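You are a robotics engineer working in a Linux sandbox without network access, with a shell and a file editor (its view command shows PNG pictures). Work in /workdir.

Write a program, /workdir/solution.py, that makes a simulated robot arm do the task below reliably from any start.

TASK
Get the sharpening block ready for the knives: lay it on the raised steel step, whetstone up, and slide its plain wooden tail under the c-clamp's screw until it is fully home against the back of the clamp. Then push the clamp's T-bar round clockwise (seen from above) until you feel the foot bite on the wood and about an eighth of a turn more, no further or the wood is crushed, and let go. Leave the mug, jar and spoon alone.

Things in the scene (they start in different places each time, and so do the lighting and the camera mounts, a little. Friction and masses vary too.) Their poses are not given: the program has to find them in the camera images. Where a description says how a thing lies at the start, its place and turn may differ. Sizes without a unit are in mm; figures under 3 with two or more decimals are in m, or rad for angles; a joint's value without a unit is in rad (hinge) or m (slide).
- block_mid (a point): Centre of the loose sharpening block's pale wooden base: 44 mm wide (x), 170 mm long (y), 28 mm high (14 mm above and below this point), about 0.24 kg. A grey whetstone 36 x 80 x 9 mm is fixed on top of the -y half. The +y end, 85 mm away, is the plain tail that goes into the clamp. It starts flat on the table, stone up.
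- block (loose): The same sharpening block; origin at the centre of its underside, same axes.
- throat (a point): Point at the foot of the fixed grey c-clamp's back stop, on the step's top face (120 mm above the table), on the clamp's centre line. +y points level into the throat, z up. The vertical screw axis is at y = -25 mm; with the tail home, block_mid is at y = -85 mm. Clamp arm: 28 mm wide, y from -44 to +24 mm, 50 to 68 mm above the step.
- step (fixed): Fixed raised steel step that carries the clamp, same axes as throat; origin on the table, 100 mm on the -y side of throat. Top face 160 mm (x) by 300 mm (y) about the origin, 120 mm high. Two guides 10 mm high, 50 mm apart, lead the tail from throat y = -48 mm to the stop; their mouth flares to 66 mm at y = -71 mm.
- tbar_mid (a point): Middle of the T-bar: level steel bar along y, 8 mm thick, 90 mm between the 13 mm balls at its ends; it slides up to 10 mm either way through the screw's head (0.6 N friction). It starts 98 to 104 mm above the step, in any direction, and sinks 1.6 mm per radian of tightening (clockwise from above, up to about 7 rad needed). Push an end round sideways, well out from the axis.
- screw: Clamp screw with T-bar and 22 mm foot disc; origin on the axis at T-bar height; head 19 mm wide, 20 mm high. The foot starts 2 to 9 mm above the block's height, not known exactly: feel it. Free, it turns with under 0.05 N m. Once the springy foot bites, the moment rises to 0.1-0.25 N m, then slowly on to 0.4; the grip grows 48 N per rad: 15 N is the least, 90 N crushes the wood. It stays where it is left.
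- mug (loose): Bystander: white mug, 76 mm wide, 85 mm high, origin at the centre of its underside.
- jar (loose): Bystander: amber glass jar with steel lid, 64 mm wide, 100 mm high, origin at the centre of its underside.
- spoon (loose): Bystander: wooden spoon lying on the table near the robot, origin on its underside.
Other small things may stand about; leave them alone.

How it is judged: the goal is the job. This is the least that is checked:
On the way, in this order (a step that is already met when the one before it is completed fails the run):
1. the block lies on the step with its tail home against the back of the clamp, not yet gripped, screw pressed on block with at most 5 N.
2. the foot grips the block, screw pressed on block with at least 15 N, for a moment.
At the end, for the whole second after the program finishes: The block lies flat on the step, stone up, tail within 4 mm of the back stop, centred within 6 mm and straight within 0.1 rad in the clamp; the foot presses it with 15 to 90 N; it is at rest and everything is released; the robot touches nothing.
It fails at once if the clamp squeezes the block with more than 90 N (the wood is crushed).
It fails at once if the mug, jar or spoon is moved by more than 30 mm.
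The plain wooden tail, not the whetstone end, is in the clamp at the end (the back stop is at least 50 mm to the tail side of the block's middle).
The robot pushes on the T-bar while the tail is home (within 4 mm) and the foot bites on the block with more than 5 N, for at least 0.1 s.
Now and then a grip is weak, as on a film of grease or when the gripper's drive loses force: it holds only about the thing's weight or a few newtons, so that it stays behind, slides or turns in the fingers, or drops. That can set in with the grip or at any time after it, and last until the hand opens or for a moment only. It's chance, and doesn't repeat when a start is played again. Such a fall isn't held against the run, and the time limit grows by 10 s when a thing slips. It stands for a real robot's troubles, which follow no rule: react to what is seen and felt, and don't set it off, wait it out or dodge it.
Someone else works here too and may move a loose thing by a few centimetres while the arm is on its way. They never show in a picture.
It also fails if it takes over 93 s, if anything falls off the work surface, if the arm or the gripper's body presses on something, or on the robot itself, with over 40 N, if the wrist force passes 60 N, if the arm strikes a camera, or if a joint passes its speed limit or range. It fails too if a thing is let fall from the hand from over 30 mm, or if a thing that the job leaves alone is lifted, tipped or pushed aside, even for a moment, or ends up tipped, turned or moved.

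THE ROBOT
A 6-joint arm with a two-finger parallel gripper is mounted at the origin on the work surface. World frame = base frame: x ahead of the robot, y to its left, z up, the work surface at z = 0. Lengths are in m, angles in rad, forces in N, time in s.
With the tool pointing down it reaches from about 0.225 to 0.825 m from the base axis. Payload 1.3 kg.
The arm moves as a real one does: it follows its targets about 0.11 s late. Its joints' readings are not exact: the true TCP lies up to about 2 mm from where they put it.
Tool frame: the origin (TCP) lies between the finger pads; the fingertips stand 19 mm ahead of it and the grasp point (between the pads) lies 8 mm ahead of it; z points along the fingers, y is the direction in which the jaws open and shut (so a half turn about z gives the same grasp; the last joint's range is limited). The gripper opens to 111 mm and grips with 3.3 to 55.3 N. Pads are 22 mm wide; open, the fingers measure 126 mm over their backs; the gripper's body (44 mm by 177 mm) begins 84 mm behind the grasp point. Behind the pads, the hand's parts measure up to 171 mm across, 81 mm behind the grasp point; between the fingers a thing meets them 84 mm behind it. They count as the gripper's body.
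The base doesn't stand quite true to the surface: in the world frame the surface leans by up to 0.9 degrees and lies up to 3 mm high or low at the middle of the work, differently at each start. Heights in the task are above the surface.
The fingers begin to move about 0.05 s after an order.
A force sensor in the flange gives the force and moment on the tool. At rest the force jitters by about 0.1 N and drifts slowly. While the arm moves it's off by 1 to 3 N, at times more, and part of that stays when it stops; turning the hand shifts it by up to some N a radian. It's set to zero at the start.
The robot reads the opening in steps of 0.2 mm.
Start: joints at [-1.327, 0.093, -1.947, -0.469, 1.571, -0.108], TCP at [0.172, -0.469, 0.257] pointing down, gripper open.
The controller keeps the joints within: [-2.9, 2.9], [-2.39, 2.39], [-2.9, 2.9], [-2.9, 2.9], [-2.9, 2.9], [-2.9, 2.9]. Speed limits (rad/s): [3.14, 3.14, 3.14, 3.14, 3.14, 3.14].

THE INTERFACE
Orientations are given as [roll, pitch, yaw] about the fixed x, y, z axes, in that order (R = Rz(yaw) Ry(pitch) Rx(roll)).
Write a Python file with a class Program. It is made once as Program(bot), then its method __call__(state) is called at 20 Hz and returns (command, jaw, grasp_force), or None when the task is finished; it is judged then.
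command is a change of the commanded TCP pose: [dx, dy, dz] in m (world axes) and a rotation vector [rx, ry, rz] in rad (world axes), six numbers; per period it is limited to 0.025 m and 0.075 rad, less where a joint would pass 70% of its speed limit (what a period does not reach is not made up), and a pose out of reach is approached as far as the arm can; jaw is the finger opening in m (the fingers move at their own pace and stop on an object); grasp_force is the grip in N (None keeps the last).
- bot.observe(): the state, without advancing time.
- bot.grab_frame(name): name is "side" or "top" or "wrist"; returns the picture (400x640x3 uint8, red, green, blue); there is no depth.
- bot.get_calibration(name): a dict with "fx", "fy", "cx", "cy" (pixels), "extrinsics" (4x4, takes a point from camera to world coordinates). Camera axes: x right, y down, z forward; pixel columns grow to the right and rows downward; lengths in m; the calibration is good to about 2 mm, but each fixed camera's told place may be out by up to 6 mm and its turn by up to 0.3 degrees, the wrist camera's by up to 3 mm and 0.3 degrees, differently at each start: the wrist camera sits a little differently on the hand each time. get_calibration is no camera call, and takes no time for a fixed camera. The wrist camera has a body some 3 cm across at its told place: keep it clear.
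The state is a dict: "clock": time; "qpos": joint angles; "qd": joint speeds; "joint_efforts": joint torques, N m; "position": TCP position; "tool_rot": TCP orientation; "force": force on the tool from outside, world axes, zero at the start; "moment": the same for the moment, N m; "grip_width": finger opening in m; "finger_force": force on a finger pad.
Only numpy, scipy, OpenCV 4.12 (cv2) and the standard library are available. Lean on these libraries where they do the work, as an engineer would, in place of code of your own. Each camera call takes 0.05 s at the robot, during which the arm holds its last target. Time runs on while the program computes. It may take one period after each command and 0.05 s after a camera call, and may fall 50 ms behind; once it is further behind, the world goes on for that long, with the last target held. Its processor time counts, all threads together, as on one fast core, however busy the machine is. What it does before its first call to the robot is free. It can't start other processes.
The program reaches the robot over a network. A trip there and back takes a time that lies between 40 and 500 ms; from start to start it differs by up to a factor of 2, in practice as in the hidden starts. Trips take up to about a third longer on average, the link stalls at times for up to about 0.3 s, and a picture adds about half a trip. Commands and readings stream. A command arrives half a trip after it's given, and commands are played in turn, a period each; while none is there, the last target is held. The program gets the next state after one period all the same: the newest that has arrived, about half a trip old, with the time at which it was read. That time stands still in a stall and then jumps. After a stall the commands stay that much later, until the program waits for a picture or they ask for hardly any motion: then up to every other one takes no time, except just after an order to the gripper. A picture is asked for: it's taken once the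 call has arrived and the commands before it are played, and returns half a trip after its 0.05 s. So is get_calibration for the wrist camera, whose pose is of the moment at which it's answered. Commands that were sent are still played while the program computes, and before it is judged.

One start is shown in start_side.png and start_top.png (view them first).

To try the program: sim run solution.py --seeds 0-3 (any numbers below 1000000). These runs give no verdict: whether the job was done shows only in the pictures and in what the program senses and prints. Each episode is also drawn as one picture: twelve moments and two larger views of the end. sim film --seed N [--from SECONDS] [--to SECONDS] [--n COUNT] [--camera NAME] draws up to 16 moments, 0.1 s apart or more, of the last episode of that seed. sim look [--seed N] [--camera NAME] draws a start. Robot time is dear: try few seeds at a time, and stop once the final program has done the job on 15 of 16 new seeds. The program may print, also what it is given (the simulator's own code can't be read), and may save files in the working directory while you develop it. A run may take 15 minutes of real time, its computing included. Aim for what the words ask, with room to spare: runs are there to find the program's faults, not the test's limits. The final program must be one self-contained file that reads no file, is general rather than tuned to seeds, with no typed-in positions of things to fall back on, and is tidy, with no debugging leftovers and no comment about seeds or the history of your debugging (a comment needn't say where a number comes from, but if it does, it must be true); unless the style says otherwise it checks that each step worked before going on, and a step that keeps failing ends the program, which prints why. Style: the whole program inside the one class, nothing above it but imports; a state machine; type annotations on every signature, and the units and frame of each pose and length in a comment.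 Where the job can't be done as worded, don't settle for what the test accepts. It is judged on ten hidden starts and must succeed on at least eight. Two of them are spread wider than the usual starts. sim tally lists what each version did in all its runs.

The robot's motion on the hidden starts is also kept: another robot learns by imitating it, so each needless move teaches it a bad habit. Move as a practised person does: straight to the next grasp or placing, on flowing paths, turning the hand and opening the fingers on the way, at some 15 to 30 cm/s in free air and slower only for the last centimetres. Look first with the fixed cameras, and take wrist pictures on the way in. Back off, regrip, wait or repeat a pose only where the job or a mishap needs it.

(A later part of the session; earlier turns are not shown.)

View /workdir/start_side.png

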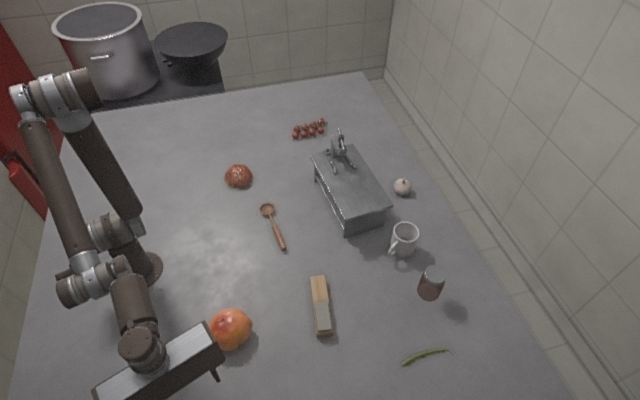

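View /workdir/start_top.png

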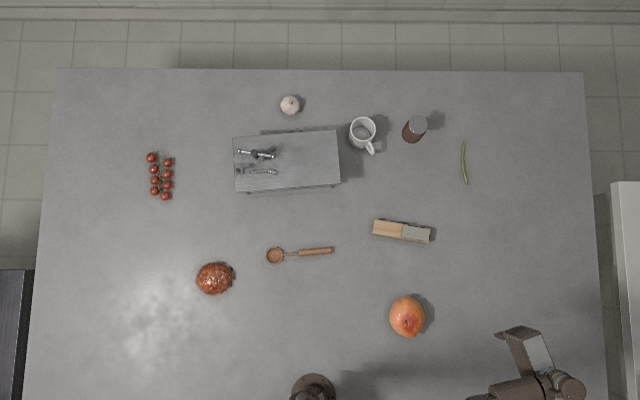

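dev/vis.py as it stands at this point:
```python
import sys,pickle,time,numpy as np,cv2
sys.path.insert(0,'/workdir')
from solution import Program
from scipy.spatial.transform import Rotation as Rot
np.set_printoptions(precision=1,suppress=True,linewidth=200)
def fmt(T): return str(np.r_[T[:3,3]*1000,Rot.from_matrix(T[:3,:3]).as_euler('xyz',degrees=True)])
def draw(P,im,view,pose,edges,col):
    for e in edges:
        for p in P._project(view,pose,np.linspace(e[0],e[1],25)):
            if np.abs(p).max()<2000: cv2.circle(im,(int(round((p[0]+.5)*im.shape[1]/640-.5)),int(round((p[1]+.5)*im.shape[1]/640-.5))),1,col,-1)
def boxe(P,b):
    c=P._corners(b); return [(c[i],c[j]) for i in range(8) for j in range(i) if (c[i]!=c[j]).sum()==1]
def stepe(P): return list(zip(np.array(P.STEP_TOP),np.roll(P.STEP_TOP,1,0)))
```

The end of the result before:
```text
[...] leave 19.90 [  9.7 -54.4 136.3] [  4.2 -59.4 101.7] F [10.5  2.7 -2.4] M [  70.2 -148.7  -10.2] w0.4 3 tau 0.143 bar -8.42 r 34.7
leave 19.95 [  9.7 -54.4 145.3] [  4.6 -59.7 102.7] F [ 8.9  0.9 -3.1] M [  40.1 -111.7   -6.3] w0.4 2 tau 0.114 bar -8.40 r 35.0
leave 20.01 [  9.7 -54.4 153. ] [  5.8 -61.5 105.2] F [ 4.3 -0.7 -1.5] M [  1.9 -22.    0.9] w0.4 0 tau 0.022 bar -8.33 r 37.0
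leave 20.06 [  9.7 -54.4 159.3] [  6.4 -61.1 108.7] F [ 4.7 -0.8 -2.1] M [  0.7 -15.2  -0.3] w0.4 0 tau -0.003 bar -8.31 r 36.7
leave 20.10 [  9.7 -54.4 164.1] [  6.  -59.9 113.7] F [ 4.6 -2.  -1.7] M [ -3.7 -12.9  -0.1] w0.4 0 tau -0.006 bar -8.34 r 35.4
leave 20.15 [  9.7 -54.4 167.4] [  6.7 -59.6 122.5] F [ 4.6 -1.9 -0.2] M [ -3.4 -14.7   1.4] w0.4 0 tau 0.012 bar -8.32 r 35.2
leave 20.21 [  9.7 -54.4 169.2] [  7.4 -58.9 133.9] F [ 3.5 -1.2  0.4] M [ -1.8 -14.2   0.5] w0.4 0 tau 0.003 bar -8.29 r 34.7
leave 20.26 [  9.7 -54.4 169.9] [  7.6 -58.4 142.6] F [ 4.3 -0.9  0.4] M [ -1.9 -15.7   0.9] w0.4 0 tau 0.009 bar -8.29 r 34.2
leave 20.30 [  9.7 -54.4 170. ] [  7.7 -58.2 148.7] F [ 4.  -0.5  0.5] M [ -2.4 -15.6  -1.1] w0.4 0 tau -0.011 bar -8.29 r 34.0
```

View /workdir/pics/film_24_0.png

```bash
cd /workdir; cat > dev/ov.py <<'E'
from vis import *
P=Program(None); ims=[]
for s in sys.argv[1:]:
    d=pickle.load(open(f'/workdir/dev/data/r{s}.pkl','rb'))
    for p in d['pics']:
        if p['lens']['fx']>360 and p['name'] in('survey','final'): continue
        im=p['image'].copy(); v=P._prepare(im,p['lens'],p['pose']); im=cv2.resize(im,None,fx=1.5,fy=1.5,interpolation=cv2.INTER_CUBIC) if len(sys.argv)==2 else im
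        last={}
        for f in p['fits']: last[(f[2],len(f[3])==8 and not f[2])]=f
        for (c,m),(pose,su,col,edges,vp) in last.items():
            v.pose=vp
            for e in edges:
                for q in P._project(v,pose,np.linspace(e[0],e[1],14)):
                    k=im.shape[1]/640
                    if np.abs(q).max()<2000: cv2.circle(im,(int(round((q[0]+.5)*k-.5)),int(round((q[1]+.5)*k-.5))),1,(0,255,0) if c else (255,0,0),-1)
        if 'bar' in p:
            a,ax=p['bar']; u=np.array([np.cos(a),np.sin(a),0])*.045; draw(P,im,v,np.eye(4),[(ax-u,ax+u)],(0,80,255))
        cv2.putText(im,f"{s} {p['name']} {p['state']['clock']:.1f}",(5,20),0,.7,(255,255,0),2); ims.append(im)
n=2 if len(sys.argv)==2 and len(ims)<=6 else 4
while len(ims)%n: ims.append(ims[0]*0)
m=np.vstack([np.hstack(ims[i:i+n]) for i in range(0,len(ims),n)])
if m.shape[1]>2000: m=cv2.resize(m,None,fx=2000/m.shape[1],fy=2000/m.shape[1],interpolation=cv2.INTER_AREA)
cv2.imwrite('/workdir/dev/t.png',m[...,::-1])
E
python3 dev/ov.py 0
```

View /workdir/dev/t.png

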